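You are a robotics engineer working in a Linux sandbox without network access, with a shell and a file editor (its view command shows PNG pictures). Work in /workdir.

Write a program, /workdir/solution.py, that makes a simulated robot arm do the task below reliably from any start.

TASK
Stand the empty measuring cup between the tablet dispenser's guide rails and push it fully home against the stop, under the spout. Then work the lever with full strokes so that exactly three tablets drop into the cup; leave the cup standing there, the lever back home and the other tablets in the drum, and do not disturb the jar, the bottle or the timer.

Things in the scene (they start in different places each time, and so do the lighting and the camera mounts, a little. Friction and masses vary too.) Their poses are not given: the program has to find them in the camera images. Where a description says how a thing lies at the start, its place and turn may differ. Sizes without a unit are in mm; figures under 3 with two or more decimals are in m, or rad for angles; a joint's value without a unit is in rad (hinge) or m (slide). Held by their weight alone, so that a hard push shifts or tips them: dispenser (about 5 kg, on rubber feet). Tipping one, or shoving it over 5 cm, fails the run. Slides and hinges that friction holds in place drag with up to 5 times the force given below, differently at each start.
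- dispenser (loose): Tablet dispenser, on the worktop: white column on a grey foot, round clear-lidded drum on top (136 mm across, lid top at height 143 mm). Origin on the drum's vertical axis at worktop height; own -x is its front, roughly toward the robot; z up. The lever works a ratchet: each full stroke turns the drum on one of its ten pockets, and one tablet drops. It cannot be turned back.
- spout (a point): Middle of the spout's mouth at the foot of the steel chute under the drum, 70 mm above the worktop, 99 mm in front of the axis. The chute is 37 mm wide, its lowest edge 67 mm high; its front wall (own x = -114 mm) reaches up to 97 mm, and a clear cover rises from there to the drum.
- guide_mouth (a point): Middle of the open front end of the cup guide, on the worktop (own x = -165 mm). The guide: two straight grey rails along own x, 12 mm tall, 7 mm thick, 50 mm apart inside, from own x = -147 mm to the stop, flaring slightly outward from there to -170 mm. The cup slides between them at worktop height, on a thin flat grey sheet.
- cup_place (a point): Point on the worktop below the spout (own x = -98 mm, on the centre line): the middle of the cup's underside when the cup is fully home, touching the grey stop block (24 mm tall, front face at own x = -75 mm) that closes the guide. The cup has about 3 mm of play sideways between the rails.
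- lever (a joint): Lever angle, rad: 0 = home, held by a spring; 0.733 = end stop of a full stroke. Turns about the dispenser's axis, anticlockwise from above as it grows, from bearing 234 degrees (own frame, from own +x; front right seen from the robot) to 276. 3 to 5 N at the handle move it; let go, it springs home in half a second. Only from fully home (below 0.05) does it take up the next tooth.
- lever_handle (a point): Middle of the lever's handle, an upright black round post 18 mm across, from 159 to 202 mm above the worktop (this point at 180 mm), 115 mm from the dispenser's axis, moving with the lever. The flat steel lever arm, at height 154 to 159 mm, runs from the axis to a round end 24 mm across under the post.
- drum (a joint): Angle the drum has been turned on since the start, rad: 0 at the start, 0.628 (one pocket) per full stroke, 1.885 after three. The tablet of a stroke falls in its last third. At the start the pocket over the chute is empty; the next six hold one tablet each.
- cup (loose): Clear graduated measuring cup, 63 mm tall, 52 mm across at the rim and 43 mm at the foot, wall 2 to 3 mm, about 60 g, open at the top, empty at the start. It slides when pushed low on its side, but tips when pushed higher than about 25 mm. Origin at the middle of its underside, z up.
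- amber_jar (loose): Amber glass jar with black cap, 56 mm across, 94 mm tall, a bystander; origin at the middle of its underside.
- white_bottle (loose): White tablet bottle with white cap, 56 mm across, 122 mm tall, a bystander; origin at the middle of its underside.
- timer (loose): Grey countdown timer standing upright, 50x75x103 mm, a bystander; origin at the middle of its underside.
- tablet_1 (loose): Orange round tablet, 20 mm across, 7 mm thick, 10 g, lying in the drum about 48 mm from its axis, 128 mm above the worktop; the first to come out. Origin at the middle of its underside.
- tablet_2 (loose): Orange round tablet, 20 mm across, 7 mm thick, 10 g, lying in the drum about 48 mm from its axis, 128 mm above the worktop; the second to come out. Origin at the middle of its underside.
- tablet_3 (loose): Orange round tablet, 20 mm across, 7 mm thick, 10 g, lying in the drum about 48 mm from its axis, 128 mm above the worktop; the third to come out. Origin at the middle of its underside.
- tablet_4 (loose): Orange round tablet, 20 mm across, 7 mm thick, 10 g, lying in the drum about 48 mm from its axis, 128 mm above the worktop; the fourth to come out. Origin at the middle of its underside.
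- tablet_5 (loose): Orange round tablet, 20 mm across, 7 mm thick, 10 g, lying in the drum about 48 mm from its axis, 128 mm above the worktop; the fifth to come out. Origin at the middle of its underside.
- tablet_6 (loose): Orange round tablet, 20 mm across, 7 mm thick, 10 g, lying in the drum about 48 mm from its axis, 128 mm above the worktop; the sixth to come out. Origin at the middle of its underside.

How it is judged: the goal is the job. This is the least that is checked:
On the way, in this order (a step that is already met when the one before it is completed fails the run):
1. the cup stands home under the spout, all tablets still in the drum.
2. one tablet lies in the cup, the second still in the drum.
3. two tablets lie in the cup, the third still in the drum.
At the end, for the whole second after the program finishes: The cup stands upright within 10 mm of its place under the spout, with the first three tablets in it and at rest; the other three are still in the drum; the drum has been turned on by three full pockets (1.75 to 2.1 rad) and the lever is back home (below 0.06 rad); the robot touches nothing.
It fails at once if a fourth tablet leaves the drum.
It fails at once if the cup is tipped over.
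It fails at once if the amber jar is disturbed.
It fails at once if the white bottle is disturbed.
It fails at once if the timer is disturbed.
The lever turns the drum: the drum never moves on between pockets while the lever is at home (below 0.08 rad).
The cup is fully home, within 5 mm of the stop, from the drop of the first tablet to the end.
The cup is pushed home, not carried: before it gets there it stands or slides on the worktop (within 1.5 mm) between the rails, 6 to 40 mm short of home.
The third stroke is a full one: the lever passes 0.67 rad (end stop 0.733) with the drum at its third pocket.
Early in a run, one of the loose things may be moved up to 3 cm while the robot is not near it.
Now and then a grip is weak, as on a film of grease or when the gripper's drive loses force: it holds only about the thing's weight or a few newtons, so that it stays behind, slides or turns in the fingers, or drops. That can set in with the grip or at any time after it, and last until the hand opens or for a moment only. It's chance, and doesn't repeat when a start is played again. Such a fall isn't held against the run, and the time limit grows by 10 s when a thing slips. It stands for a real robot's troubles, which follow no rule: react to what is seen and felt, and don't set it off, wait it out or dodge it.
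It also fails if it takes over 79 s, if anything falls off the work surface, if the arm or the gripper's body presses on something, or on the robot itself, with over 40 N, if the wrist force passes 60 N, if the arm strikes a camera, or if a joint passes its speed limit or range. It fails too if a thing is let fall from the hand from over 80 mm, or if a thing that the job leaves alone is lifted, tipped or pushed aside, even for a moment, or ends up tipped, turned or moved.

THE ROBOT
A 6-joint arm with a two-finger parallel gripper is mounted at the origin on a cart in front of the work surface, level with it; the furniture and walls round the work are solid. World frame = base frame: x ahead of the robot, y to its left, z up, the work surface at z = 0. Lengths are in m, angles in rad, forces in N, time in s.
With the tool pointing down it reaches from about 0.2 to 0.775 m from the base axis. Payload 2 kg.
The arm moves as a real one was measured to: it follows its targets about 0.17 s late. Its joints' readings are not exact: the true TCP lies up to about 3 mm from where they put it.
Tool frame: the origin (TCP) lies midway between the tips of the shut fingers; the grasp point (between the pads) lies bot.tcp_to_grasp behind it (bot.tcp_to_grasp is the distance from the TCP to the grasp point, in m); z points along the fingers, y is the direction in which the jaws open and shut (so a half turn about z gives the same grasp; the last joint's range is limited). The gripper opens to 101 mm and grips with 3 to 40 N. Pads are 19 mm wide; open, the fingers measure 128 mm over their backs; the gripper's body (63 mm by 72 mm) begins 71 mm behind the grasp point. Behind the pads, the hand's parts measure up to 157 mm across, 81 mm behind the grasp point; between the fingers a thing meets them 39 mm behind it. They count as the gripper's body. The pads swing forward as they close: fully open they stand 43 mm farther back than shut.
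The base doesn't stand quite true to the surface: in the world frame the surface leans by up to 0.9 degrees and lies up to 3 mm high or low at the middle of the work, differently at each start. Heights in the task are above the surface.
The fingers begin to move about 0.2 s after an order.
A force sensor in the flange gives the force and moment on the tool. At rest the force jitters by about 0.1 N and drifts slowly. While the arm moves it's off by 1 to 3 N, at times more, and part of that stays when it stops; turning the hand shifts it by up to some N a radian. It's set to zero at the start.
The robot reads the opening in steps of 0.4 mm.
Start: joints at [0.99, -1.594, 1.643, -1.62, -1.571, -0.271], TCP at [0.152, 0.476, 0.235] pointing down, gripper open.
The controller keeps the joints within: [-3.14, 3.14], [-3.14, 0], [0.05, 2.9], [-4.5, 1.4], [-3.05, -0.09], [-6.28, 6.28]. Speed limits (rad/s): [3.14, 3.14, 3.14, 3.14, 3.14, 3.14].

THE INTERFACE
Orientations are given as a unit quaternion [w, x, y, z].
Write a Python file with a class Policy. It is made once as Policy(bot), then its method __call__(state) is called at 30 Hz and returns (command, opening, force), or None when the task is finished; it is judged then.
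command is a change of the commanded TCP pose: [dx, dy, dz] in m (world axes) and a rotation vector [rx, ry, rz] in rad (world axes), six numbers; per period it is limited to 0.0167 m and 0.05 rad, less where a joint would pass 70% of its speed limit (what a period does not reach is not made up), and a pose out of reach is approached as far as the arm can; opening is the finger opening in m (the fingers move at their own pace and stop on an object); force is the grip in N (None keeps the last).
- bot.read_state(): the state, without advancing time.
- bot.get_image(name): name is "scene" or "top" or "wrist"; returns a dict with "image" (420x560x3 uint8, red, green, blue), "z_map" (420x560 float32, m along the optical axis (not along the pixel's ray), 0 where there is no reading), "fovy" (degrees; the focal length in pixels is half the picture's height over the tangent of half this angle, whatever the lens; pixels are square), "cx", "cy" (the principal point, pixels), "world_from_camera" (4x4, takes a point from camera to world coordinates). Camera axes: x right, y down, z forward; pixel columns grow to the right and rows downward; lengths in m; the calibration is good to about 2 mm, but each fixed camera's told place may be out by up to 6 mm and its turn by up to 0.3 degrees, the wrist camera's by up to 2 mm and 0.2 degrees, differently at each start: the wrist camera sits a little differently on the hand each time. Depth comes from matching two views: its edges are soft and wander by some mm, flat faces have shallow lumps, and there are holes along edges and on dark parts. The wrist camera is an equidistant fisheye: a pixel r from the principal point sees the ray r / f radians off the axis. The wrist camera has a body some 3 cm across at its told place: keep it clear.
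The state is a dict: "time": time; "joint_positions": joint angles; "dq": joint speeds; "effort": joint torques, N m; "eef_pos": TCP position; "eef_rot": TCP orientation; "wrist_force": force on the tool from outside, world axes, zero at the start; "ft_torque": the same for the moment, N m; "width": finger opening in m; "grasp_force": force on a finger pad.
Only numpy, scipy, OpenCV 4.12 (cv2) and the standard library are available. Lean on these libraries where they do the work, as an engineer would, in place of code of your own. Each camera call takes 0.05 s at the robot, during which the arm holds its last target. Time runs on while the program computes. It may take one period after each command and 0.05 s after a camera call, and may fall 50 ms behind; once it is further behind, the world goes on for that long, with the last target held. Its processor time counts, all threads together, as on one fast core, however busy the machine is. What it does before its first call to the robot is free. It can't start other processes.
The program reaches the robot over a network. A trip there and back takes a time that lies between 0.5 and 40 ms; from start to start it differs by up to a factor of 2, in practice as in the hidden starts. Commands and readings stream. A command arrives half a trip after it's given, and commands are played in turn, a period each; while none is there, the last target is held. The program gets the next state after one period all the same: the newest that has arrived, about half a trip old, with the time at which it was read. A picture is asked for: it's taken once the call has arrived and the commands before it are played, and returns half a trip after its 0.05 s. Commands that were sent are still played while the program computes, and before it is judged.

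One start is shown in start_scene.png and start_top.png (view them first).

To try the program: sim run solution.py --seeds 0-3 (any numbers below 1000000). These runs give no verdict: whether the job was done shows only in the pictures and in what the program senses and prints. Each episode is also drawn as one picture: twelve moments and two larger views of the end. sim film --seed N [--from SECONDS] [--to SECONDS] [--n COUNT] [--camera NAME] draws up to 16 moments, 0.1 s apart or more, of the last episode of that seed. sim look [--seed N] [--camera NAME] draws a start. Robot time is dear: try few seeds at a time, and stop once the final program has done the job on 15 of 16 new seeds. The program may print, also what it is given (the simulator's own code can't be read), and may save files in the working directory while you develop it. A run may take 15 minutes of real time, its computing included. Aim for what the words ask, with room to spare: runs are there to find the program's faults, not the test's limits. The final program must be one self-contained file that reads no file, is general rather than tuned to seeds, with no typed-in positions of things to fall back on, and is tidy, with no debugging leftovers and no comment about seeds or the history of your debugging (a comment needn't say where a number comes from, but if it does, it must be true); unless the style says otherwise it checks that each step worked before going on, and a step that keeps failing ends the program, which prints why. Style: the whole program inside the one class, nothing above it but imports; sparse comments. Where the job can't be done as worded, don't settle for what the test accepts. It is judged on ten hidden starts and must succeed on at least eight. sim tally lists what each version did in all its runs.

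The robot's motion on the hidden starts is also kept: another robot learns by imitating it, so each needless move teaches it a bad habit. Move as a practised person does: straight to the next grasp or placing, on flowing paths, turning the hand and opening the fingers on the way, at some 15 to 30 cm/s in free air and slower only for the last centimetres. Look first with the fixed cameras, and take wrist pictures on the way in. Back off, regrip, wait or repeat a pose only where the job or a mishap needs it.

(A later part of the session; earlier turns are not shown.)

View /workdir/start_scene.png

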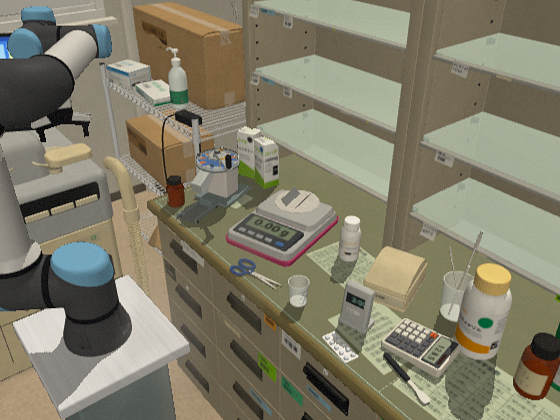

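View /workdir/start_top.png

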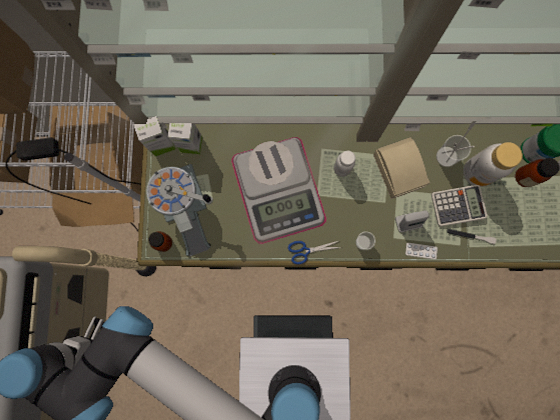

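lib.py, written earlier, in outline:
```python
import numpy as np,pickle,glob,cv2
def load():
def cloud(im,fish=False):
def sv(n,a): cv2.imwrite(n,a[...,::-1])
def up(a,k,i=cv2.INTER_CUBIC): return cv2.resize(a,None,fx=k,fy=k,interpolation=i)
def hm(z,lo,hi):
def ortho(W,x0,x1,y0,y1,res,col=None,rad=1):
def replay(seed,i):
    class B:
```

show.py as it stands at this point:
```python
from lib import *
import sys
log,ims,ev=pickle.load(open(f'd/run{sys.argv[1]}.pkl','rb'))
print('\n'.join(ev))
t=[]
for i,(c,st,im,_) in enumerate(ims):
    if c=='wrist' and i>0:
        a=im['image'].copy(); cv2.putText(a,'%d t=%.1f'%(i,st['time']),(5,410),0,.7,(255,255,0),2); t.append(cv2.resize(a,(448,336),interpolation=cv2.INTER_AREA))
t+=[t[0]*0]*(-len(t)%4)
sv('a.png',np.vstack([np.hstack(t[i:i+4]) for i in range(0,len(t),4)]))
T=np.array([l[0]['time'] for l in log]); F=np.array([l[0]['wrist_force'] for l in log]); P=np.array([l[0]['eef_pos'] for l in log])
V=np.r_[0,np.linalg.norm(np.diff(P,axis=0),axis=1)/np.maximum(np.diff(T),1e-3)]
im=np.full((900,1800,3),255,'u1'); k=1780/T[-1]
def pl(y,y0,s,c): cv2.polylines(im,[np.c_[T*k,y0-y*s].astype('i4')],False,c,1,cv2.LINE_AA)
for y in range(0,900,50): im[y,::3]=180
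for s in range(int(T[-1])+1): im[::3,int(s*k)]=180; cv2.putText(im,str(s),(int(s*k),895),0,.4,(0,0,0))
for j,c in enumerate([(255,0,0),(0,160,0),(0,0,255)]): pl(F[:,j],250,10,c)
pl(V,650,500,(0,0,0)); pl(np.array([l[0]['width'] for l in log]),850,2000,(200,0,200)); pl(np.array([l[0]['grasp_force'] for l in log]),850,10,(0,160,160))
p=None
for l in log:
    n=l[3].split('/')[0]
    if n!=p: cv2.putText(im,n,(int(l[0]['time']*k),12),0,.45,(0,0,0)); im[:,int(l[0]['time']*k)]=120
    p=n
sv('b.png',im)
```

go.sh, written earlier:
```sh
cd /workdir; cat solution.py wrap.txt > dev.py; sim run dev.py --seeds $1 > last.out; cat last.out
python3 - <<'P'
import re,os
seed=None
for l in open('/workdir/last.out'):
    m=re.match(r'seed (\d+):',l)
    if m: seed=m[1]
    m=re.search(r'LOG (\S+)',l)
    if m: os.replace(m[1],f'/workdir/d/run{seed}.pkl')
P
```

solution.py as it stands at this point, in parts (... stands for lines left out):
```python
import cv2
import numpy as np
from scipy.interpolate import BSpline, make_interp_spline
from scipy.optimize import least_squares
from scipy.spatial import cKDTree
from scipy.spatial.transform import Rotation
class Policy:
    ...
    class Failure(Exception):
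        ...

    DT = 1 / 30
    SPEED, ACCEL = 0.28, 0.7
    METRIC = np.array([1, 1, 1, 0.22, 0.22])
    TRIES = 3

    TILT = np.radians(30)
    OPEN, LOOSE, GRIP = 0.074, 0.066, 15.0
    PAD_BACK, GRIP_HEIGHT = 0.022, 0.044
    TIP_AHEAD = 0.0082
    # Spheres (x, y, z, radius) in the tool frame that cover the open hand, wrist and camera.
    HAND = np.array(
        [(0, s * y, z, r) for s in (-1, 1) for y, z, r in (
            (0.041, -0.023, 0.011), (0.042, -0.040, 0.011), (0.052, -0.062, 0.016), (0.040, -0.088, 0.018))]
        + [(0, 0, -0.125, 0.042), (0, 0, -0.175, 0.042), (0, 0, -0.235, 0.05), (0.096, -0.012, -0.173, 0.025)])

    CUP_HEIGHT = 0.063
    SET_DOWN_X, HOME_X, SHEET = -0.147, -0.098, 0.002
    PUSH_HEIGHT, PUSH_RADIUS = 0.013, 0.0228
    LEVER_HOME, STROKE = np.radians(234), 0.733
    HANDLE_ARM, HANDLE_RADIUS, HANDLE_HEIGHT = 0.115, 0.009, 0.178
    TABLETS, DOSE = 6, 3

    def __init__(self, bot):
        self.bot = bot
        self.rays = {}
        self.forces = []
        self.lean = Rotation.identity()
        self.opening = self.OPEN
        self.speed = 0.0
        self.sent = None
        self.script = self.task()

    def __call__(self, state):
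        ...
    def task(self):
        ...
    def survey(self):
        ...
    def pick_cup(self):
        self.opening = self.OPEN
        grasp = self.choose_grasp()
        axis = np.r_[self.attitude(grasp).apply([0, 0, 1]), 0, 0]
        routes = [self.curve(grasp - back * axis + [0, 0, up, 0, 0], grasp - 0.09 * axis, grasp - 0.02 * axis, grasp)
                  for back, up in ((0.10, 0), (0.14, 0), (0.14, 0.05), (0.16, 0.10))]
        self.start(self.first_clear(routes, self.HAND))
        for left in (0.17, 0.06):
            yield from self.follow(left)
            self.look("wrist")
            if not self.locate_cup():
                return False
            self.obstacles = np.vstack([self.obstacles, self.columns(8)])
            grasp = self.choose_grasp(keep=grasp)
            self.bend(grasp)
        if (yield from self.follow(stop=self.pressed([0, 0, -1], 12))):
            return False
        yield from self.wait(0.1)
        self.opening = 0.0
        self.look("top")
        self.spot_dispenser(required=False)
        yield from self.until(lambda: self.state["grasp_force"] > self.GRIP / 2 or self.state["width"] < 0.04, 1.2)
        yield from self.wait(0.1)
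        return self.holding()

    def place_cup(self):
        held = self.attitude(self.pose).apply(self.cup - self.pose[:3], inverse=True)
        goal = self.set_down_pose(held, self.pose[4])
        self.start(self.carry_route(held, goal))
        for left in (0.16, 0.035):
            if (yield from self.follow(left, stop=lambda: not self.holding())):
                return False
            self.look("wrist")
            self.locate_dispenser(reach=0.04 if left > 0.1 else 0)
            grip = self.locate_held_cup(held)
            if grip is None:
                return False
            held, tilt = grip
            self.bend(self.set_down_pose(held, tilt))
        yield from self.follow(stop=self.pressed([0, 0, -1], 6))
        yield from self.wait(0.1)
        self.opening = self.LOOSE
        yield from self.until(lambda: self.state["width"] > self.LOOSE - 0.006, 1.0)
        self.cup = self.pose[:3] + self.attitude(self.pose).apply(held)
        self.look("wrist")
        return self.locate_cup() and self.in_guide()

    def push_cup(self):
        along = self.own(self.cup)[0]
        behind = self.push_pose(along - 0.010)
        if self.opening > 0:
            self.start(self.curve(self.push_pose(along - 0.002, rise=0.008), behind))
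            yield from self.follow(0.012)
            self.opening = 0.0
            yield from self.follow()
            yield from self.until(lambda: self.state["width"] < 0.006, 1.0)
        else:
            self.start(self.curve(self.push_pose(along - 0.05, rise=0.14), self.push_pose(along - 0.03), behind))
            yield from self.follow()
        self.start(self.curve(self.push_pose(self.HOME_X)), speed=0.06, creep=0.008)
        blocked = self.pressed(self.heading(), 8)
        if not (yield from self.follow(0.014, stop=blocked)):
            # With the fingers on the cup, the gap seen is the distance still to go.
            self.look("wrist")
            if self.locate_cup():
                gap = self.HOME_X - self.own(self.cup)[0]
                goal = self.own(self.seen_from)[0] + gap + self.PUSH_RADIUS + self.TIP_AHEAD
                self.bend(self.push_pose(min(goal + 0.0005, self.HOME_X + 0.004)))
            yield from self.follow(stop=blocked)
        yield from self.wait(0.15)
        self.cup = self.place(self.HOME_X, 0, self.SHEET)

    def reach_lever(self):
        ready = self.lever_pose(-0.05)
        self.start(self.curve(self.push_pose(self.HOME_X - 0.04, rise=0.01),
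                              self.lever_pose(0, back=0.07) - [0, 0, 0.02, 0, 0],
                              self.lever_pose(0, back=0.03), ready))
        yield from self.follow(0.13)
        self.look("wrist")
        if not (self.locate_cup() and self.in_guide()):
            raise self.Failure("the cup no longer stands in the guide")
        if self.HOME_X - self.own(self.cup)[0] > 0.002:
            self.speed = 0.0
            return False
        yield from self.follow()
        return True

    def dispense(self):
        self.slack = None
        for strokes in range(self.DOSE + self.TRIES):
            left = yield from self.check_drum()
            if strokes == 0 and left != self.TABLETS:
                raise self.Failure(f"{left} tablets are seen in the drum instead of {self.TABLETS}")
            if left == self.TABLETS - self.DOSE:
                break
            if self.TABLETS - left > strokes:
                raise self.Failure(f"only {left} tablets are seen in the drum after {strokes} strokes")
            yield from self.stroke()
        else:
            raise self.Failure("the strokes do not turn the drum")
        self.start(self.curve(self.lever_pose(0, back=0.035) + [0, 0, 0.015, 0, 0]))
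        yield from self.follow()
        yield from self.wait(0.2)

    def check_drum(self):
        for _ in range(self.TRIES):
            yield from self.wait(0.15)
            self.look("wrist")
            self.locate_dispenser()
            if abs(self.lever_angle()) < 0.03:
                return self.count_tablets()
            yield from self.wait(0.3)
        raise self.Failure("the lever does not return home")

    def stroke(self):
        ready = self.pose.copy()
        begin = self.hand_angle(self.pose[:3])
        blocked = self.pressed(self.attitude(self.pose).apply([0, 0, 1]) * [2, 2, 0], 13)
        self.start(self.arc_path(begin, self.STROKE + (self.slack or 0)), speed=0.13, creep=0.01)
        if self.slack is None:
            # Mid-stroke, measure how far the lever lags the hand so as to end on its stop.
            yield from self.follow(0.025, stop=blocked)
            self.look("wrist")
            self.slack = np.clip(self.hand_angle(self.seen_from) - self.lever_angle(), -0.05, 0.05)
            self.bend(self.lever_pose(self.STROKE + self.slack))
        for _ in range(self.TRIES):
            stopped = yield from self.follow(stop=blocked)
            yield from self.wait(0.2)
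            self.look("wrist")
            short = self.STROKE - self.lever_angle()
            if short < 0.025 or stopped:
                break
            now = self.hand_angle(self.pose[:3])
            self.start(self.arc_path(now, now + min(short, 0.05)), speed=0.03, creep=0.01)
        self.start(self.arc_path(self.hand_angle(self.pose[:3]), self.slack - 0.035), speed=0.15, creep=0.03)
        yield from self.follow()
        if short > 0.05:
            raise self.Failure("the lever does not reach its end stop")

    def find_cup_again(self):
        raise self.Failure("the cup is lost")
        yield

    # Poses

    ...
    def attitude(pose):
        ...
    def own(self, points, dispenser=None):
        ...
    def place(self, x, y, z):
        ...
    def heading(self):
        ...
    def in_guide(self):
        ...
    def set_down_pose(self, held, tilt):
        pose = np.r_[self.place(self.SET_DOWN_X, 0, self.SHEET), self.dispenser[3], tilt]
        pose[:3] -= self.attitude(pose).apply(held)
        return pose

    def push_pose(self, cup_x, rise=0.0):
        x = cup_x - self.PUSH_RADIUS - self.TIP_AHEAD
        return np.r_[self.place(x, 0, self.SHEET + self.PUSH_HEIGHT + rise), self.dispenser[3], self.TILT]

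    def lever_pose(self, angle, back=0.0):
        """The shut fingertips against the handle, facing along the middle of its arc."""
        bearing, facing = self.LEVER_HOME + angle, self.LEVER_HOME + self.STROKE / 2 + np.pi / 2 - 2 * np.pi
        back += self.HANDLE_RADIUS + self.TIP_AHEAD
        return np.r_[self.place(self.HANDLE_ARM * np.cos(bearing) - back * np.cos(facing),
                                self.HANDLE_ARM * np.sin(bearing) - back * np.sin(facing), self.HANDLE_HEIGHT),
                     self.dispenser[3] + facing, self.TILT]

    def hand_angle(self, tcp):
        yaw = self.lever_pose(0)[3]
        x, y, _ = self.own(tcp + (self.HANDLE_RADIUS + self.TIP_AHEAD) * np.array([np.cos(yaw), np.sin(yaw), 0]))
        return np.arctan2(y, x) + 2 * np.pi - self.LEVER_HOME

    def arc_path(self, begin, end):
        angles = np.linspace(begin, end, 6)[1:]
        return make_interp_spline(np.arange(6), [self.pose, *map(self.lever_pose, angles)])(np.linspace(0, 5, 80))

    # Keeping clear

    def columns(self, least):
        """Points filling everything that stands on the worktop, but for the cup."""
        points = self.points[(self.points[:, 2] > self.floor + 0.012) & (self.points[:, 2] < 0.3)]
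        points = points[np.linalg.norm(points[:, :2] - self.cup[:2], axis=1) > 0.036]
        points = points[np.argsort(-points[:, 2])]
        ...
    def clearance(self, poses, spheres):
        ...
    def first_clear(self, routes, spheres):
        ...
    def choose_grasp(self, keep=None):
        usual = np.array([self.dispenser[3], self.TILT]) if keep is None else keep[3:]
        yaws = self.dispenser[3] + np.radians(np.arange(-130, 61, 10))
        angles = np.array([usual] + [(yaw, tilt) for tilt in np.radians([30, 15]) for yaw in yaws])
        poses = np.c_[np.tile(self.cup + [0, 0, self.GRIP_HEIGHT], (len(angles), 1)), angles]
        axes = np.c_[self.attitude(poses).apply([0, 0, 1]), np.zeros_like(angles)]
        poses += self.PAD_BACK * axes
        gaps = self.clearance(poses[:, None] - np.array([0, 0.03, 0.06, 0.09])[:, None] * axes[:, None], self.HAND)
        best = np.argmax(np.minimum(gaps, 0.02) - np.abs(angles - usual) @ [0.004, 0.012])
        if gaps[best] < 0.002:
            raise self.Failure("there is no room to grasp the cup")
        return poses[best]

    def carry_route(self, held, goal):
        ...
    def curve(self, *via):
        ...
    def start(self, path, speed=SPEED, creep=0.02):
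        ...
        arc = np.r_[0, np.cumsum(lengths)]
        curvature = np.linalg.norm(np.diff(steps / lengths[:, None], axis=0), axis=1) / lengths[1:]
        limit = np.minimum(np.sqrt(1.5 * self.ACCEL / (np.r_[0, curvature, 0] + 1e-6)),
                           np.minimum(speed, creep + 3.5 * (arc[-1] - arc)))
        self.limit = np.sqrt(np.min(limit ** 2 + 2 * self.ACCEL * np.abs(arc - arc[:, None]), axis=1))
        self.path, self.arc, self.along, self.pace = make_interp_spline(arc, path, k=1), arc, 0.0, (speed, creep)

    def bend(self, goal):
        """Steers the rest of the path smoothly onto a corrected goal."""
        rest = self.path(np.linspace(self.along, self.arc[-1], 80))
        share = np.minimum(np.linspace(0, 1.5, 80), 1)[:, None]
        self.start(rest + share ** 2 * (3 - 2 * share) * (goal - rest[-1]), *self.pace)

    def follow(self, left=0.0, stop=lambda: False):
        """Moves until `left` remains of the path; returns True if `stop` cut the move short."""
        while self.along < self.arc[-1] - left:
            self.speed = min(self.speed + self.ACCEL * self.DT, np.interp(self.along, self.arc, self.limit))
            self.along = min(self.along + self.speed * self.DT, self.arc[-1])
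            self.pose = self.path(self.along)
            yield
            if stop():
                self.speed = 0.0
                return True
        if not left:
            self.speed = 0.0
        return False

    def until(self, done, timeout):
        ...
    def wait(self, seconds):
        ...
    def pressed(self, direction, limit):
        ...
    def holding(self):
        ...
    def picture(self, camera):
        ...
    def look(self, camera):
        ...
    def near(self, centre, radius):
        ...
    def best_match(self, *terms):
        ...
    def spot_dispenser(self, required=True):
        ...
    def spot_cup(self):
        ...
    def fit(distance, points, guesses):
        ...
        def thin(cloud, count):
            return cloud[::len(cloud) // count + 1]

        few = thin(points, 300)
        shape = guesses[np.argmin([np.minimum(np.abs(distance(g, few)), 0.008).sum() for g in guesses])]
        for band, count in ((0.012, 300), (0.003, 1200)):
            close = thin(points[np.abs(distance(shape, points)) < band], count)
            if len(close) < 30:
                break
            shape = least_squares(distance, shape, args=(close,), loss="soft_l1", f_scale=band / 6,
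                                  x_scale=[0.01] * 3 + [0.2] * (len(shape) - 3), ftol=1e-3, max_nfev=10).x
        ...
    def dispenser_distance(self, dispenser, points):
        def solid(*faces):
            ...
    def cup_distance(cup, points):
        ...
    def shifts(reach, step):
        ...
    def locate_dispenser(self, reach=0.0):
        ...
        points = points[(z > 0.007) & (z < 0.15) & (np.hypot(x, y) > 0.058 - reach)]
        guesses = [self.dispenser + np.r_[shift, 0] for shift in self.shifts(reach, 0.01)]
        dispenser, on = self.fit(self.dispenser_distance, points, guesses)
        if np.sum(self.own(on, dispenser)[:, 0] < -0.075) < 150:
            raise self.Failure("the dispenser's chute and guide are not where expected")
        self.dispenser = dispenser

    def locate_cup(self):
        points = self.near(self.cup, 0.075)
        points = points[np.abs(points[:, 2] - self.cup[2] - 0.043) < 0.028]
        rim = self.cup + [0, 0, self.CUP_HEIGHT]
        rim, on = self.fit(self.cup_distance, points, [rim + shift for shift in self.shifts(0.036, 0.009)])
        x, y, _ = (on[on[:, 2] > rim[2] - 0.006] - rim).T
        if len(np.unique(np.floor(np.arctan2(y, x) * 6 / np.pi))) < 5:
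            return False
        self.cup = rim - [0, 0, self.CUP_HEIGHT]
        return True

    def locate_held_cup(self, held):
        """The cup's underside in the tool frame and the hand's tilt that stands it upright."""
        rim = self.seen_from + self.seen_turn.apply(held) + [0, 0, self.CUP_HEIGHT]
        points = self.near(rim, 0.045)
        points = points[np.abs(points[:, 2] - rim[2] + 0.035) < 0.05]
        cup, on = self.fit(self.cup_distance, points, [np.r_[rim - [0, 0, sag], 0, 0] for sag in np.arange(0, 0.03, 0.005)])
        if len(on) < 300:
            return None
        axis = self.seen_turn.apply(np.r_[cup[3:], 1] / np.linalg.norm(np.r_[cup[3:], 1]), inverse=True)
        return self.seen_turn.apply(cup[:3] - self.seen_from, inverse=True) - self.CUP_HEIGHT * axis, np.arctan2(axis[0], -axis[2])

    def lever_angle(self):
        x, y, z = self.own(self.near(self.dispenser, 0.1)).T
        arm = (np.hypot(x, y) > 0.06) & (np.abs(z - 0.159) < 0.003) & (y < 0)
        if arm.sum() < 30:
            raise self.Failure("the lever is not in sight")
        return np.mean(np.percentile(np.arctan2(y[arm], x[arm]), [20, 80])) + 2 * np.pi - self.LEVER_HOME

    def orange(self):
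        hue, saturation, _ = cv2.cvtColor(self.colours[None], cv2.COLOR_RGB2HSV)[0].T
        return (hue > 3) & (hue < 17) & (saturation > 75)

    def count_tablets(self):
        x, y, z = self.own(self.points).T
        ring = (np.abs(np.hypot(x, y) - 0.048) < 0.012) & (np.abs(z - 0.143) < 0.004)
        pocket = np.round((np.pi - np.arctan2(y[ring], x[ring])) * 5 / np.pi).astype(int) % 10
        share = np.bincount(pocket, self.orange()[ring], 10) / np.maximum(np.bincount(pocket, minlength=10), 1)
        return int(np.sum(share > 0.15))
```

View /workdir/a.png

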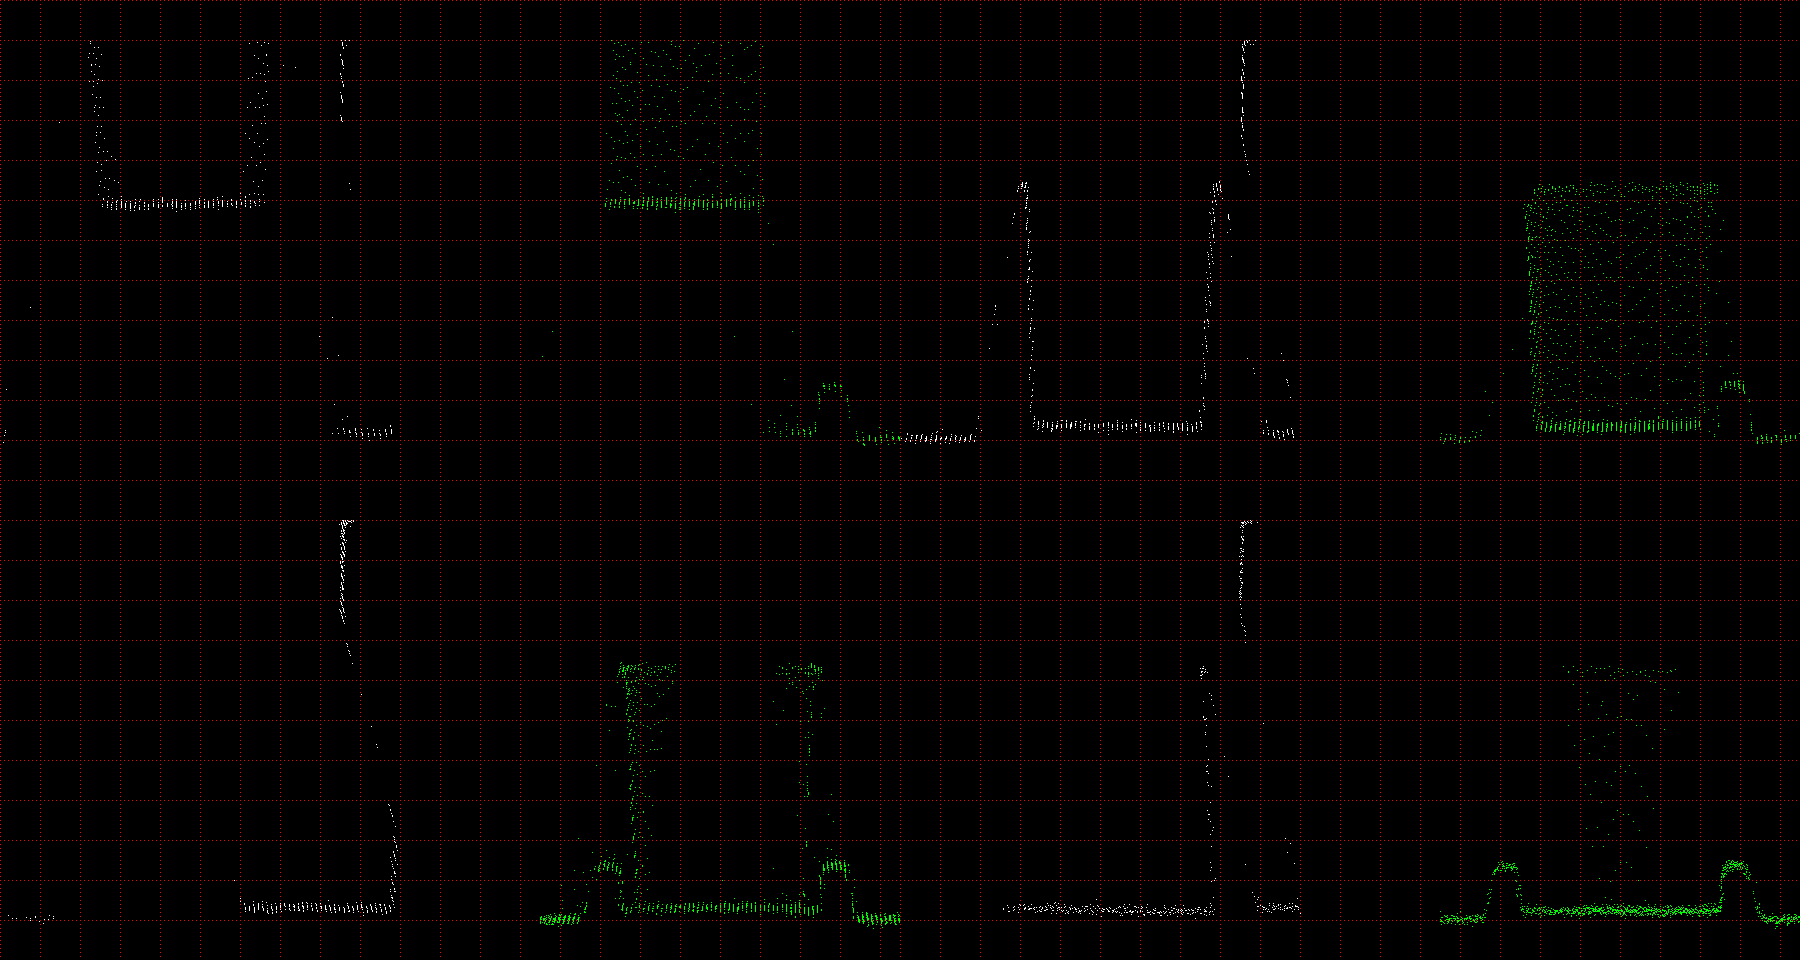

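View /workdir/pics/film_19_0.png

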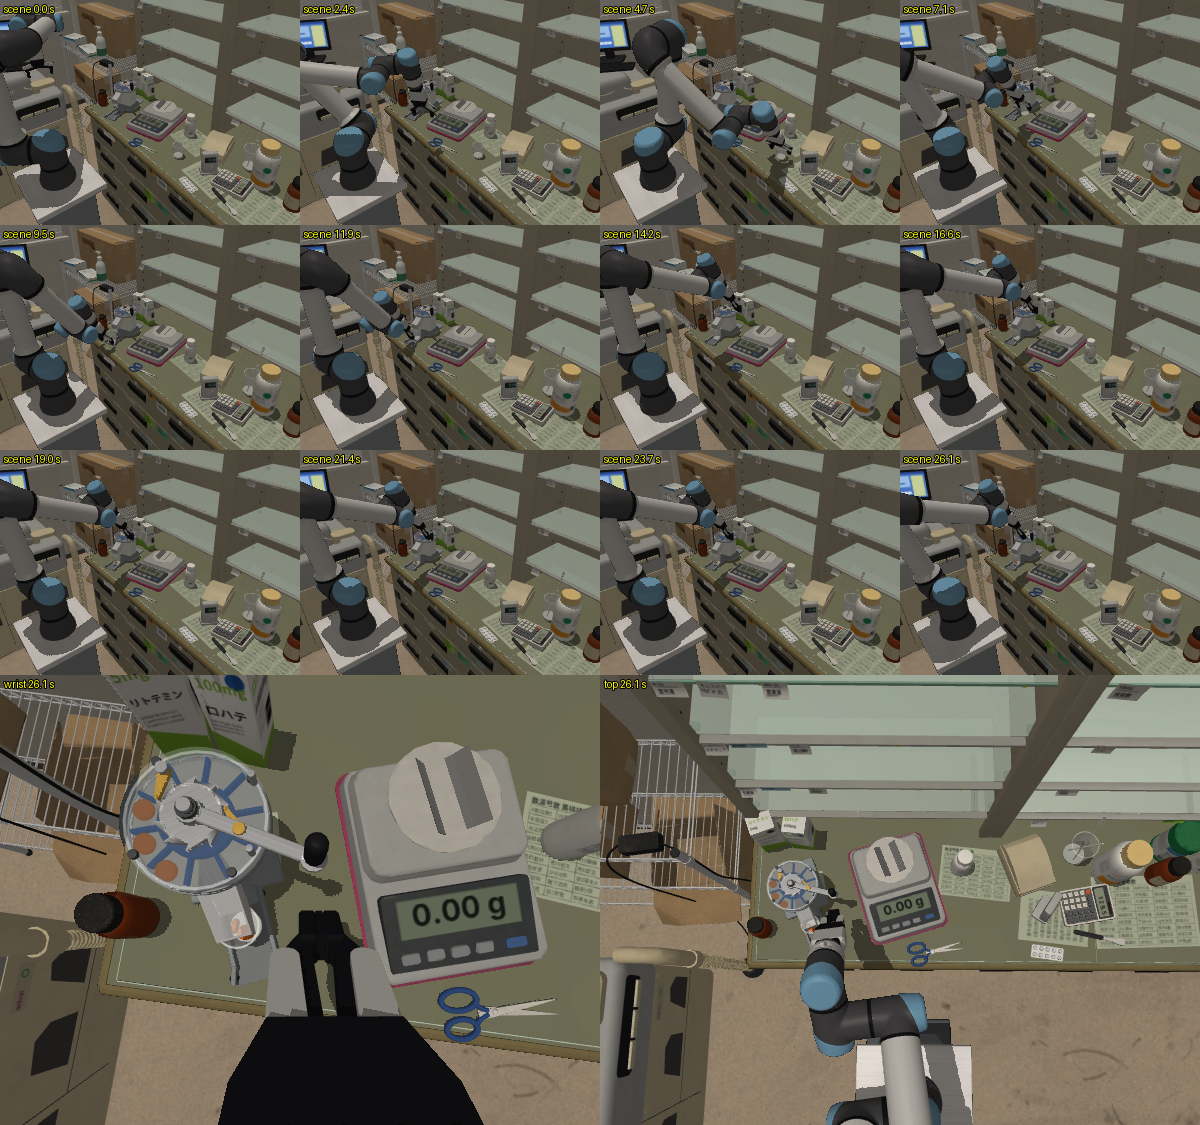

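```bash
cd /workdir; python3 - <<'E'
s=open('solution.py').read()
def rep(a,b,n=1):
    global s
    assert s.count(a)>=1,a
    s=s.replace(a,b)
def block(a,b,t):
    global s
    i=s.index(a); j=s.index(b,i); s=s[:i]+t+s[j:]
rep('SET_DOWN_X, HOME_X, SHEET = -0.147, -0.098, 0.002','SET_DOWN_X, HOME_X = -0.147, -0.098')
rep('0, self.SHEET + self.PUSH','0, self.PUSH'); rep('0, self.SHEET)','0, 0)')
rep('0.074, 0.066, 15.0','0.074, 0.066, 10.0')
rep('PAD_BACK, GRIP_HEIGHT = 0.022, 0.044','GRIP_HEIGHT = 0.042\n    TCP_FROM_GRIP = np.array([-0.004, 0, 0.0195])')
rep('''        axes = np.c_[self.attitude(poses).apply([0, 0, 1]), np.zeros_like(angles)]
        poses += self.PAD_BACK * axes
''','''        poses[:, :3] += self.attitude(poses).apply(self.TCP_FROM_GRIP)
        axes = np.c_[self.attitude(poses).apply([0, 0, 1]), np.zeros_like(angles)]
''')
block('        for left in (0.17, 0.06):','        if (yield from self.follow(stop=self.pressed([0, 0, -1], 12',
'''        for left in (0.16, 0.06, 0.035):
            yield from self.follow(left)
            self.look("wrist")
            before = self.cup
            if not self.locate_cup(self.cup, reach=0.04):
                return False
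            self.obstacles = np.vstack([self.obstacles, self.columns(8)])
            grasp = self.choose_grasp(keep=grasp)
            self.bend(grasp, speed=0.17)
            if left < 0.1 and np.linalg.norm(self.cup - before) < 0.004:
                break
''')
rep('self.bend(self.set_down_pose(held, tilt))','self.bend(self.set_down_pose(held, tilt), speed=0.17)')
rep('''        return self.locate_cup() and self.in_guide()
''','''        return self.locate_cup(self.cup, reach=0.01) and self.in_guide()
''')
block('    def push_cup(self):','    def find_cup_again','''    def push_cup(self):
        along = self.own(self.cup)[0]
        self.start(self.curve(self.push_pose(along - 0.005, rise=0.008), self.push_pose(along - 0.010)))
        yield from self.follow(0.018)
        self.opening = 0.0
        yield from self.follow()
        yield from self.until(lambda: self.state["width"] < 0.012, 1.0)
        self.start(self.curve(self.push_pose(self.HOME_X)), speed=0.06, creep=0.008)
        blocked = self.pressed(self.heading(), 8)
        if not (yield from self.follow(0.014, stop=blocked)):
            # With the fingers on the cup, the gap seen is the distance still to go.
            self.look("wrist")
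            pushed_to = self.own(self.seen_from)[0] + self.TIP_AHEAD + self.PUSH_RADIUS
            if self.locate_cup(self.place(pushed_to, 0, 0), reach=0.005):
                slack = np.clip(pushed_to - self.own(self.cup)[0], -0.004, 0.004)
                self.bend(self.push_pose(self.HOME_X + slack + 0.0007))
            yield from self.follow(stop=blocked)
        yield from self.wait(0.1)

    def reach_lever(self):
        self.start(self.curve(self.push_pose(self.HOME_X - 0.04, rise=0.01),
                              self.lever_pose(0, back=0.06) - [0, 0, 0.01, 0, 0], self.lever_pose(-0.05)))
        yield from self.follow(self.arc[-1] - 0.03)
        self.look("wrist")
        if not (self.locate_cup(self.place(self.HOME_X - 0.005, 0, 0), reach=0.02) and self.in_guide()):
            raise self.Failure("the cup no longer stands in the guide")
        if self.HOME_X - self.own(self.cup)[0] > 0.002:
            self.speed = 0.0
            return False
        yield from self.follow()
        return True

    def dispense(self):
        for strokes in range(self.DOSE + self.TRIES):
            left = yield from self.check_drum()
            if strokes == 0 and left != self.TABLETS:
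                raise self.Failure(f"{left} tablets are seen in the drum instead of {self.TABLETS}")
            if left == self.TABLETS - self.DOSE:
                break
            if self.TABLETS - left > strokes:
                raise self.Failure(f"only {left} tablets are seen in the drum after {strokes} strokes")
            yield from self.stroke()
        else:
            raise self.Failure("the strokes do not turn the drum")
        self.start(self.curve(self.lever_pose(0, back=0.035) + [0, 0, 0.015, 0, 0]))
        yield from self.follow()

    def check_drum(self):
        for _ in range(self.TRIES):
            yield from self.wait(0.1)
            self.look("wrist")
            self.locate_dispenser()
            angle = self.lever_angle()
            if abs(angle) < 0.03:
                if self.slack is None:
                    self.lever_zero = angle
                return self.count_tablets()
            yield from self.wait(0.3)
        raise self.Failure("the lever does not return home")

    def stroke(self):
        blocked = self.pressed(self.place(1, -0.27, 0) - self.dispenser[:3], 18)
        self.start(self.arc_path(self.STROKE + (self.slack or 0) + 0.008), speed=0.24, creep=0.02)
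        if self.slack is None:
            # Mid-stroke, measure how far the lever lags the hand so as to end on its stop.
            yield from self.follow(0.04, stop=blocked)
            self.look("wrist")
            self.slack = np.clip(self.hand_angle(self.seen_from) - self.lever_angle(), -0.05, 0.05)
            self.bend(self.lever_pose(self.STROKE + self.slack + 0.008))
        for _ in range(self.TRIES):
            stopped = yield from self.follow(stop=blocked)
            yield from self.wait(0.2)
            self.look("wrist")
            short = self.STROKE - self.lever_angle()
            if short < 0.015 or stopped:
                break
            self.start(self.arc_path(self.hand_angle(self.pose[:3]) + min(short, 0.05)), speed=0.05)
        self.start(self.arc_path(self.slack - 0.035), speed=0.26, creep=0.05)
        yield from self.follow()
        if short > 0.05:
            raise self.Failure("the lever does not reach its end stop")

''')
rep('        self.sent = None\n','        self.sent = self.slack = None\n        self.lever_zero = 0.0\n')
block('    def lever_pose(','    # Keeping clear','''    def lever_pose(self, angle, back=0.0):
        """The shut fingertips against the handle, facing along its arc."""
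        bearing = self.LEVER_HOME + angle
        offset = Rotation.from_euler("z", bearing).apply(
            [self.HANDLE_ARM, -self.HANDLE_RADIUS - self.TIP_AHEAD - back, self.HANDLE_HEIGHT])
        return np.r_[self.place(*offset), self.dispenser[3] + bearing + np.pi / 2, self.TILT]

    def hand_angle(self, tcp):
        x, y, _ = self.own(tcp)
        return np.arctan2(y, x) + np.arctan2(self.HANDLE_RADIUS + self.TIP_AHEAD, self.HANDLE_ARM) - self.LEVER_HOME

    def arc_path(self, end):
        angles = np.linspace(self.hand_angle(self.pose[:3]), end, 6)[1:]
        return make_interp_spline(np.arange(6), [self.pose, *map(self.lever_pose, angles)])(np.linspace(0, 5, 80))

''')
rep('np.radians(234), 0.733','np.radians(234 - 360), 0.733')
rep('def bend(self, goal):','def bend(self, goal, speed=SPEED):')
rep('(goal - rest[-1]), *self.pace)','(goal - rest[-1]), min(speed, self.pace[0]), self.pace[1])')
rep('self.speed = min(self.speed + self.ACCEL * self.DT, np.interp(self.along, self.arc, self.limit))','self.speed = min(self.speed + self.ACCEL * self.DT, np.interp(self.along, self.arc, self.limit))')
rep('x_scale=[0.01] * 3 + [0.2] * (len(shape) - 3)','x_scale="jac"')
block('    def locate_cup(self):','    def locate_held_cup','''    def locate_cup(self, guess, reach):
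        around = self.near(guess, 0.07)[:, 2]
        around = around[np.abs(around - guess[2]) < 0.012]
        if len(around) < 50:
            return False
        rim = np.percentile(around, 35) + self.CUP_HEIGHT
        points = self.near(guess, 0.035 + reach)
        points = points[(points[:, 2] > rim - 0.045) & (points[:, 2] < rim + 0.002)]
        centre, on = self.fit(lambda xy, p: self.cup_distance(np.r_[xy, rim], p), points,
                              [(guess + shift)[:2] for shift in self.shifts(reach, min(reach, 0.01))])
        x, y = (on[on[:, 2] > rim - 0.005, :2] - centre).T
        if len(np.unique(np.floor(np.arctan2(y, x) * 12 / np.pi))) < 7:
            return False
        self.cup = np.r_[centre, rim - self.CUP_HEIGHT]
        return True

''')
block('    def lever_angle(self):','    def orange','''    def lever_angle(self):
        points = self.near(self.dispenser, 0.1)
        x, y, z = self.own(points).T
        lid = points[(np.hypot(x, y) > 0.058) & (np.abs(z - 0.137) < 0.009)]
        axis, _ = self.fit(lambda at, p: self.dispenser_distance(np.r_[at, self.dispenser[3]], p), lid, [self.dispenser[:3]])
        x, y, z = self.own(points, np.r_[axis, self.dispenser[3]]).T
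        arm = (np.hypot(x, y) > 0.06) & (np.abs(z - 0.159) < 0.003) & (y < 0)
        if arm.sum() < 30:
            raise self.Failure("the lever is not in sight")
        return np.mean(np.percentile(np.arctan2(y[arm], x[arm]), [20, 80])) - self.LEVER_HOME - self.lever_zero

''')
open('solution.py','w').write(s)
E
python3 -c "
from lib import *
np.set_printoptions(precision=2,suppress=True)
for i,x in ((7,-.147),(8,-.12),(9,-.103)):
    p=replay(0,i); print(p.locate_cup(p.place(x,0,0),.01),p.own(p.cup)*1e3, p.own(p.seen_from)*1e3)
for i in range(10,20):
    p=replay(0,i); print(p.lever_angle())
"
bash go.sh 0; python3 show.py 0
```

View /workdir/a.png

View /workdir/b.png

```text
True [-145.82    1.34    0.58] [-136.71    0.85   27.53]
True [-121.49   -0.29    0.09] [-152.5    -0.01   15.02]
True [-98.97   0.03   0.21] [-158.91  -26.01   72.84]
0.0012111343840071065
0.34286862901514614
0.7093164501238041
0.0027616515169484046
0.709321719300692
0.006070996668022133
0.7164574776303687
0.0024121675167427803
0.7075060191108529
0.007406507543343377
seed 0: ran (24.39 s)
  peaks (forces smoothed over 0.04 s; joint_speed as a share of its limit): {'wrist_N': 10.16, 'joint_speed': 0.41}
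  printed:
    Done at 23.1 s: the cup is home and three tablets are dispensed.
    LOG /workdir/d/r_1799218199699398005.pkl
seed 0 drawn, picture: /workdir/pics/film_20_0.png
1 run
0.00 look (49 ms) ('top', 1)
0.00 spot_dispenser (12 ms) [574.1 327.1   6.9  22.8]
0.00 spot_cup (12 ms) [ 0.5 -0.2  0. ]
0.00 columns (3 ms) 20113
0.00 choose_grasp (3 ms) [ 511.9 -214.4   30.1   22.8   30. ]
0.00 first_clear (0 ms) ('top', 0.20089553717012565)
3.03 look (9 ms) ('wrist', 2)
3.03 locate_cup (11 ms) (True, array([ 502.9, -232.2,    2.4]), array([-282. , -488.3,   -4.6]))
3.03 columns (4 ms) 1615
3.03 choose_grasp (3 ms) [ 508.7 -229.8   25.5   22.8   30. ]
3.85 look (13 ms) ('wrist', 3)
3.85 locate_cup (8 ms) (True, array([ 503.7, -231.5,    2.8]), array([-281. , -487.9,   -4.1]))
3.85 columns (4 ms) 2239
3.85 choose_grasp (3 ms) [ 509.5 -229.1   25.9   22.8   30. ]
4.69 look (43 ms) ('top', 4)
4.69 spot_dispenser (19 ms) [574.  325.6   6.9  21.1]
5.31 carry_route (27 ms) ('top', 0.07087501017155665)
7.11 look (16 ms) ('wrist', 5)
7.11 locate_dispenser (11 ms) [569.5 325.6   2.9  22.4]
7.11 locate_held_cup (7 ms) (array([-15.6,  -0.1,  17.2]), 29.156416973401782)
7.88 look (16 ms) ('wrist', 6)
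7.88 locate_dispenser (11 ms) [569.7 325.2   3.2  22.3]
7.88 locate_held_cup (7 ms) (array([-15.9,   0.2,  17.1]), 29.265590283250567)
8.93 look (12 ms) ('wrist', 7)
8.93 locate_cup (7 ms) (True, array([433.2, 268.6,   3.7]), array([-147.9,   -0.6,    0.5]))
10.81 look (15 ms) ('wrist', 8)
10.81 locate_cup (7 ms) (True, array([457.5, 279.1,   3.3]), array([-121.4,   -0. ,    0. ]))
11.82 look (13 ms) ('wrist', 9)
11.82 locate_cup (3 ms) (True, array([477.5, 288.2,   3.2]), array([-99.4,   0.7,  -0. ]))
13.33 look (10 ms) ('wrist', 10)
13.33 locate_dispenser (7 ms) [567.6 326.1   3.7  22.7]
13.33 lever_angle (4 ms) -0.001279758752579685
13.33 count_tablets (3 ms) 6
14.24 look (13 ms) ('wrist', 11)
14.24 lever_angle (7 ms) 0.41946334944343655
15.12 look (20 ms) ('wrist', 12)
15.12 lever_angle (12 ms) 0.7320976590294137
16.43 look (20 ms) ('wrist', 13)
16.43 locate_dispenser (8 ms) [567.7 325.4   3.4  22.4]
16.43 lever_angle (11 ms) 0.0071259889047392555
16.43 count_tablets (0 ms) 5
18.07 look (19 ms) ('wrist', 14)
18.07 lever_angle (8 ms) 0.7286732300709882
19.38 look (12 ms) ('wrist', 15)
19.38 locate_dispenser (3 ms) [567.5 325.8   3.4  22.8]
19.38 lever_angle (7 ms) -0.000282658970049976
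19.38 count_tablets (0 ms) 4
21.05 look (13 ms) ('wrist', 16)
21.05 lever_angle (12 ms) 0.729466177122668
22.36 look (15 ms) ('wrist', 17)
22.36 locate_dispenser (8 ms) [567.6 326.    3.5  22.9]
22.36 lever_angle (8 ms) 0.003474179032652014
22.36 count_tablets (0 ms) 3
```

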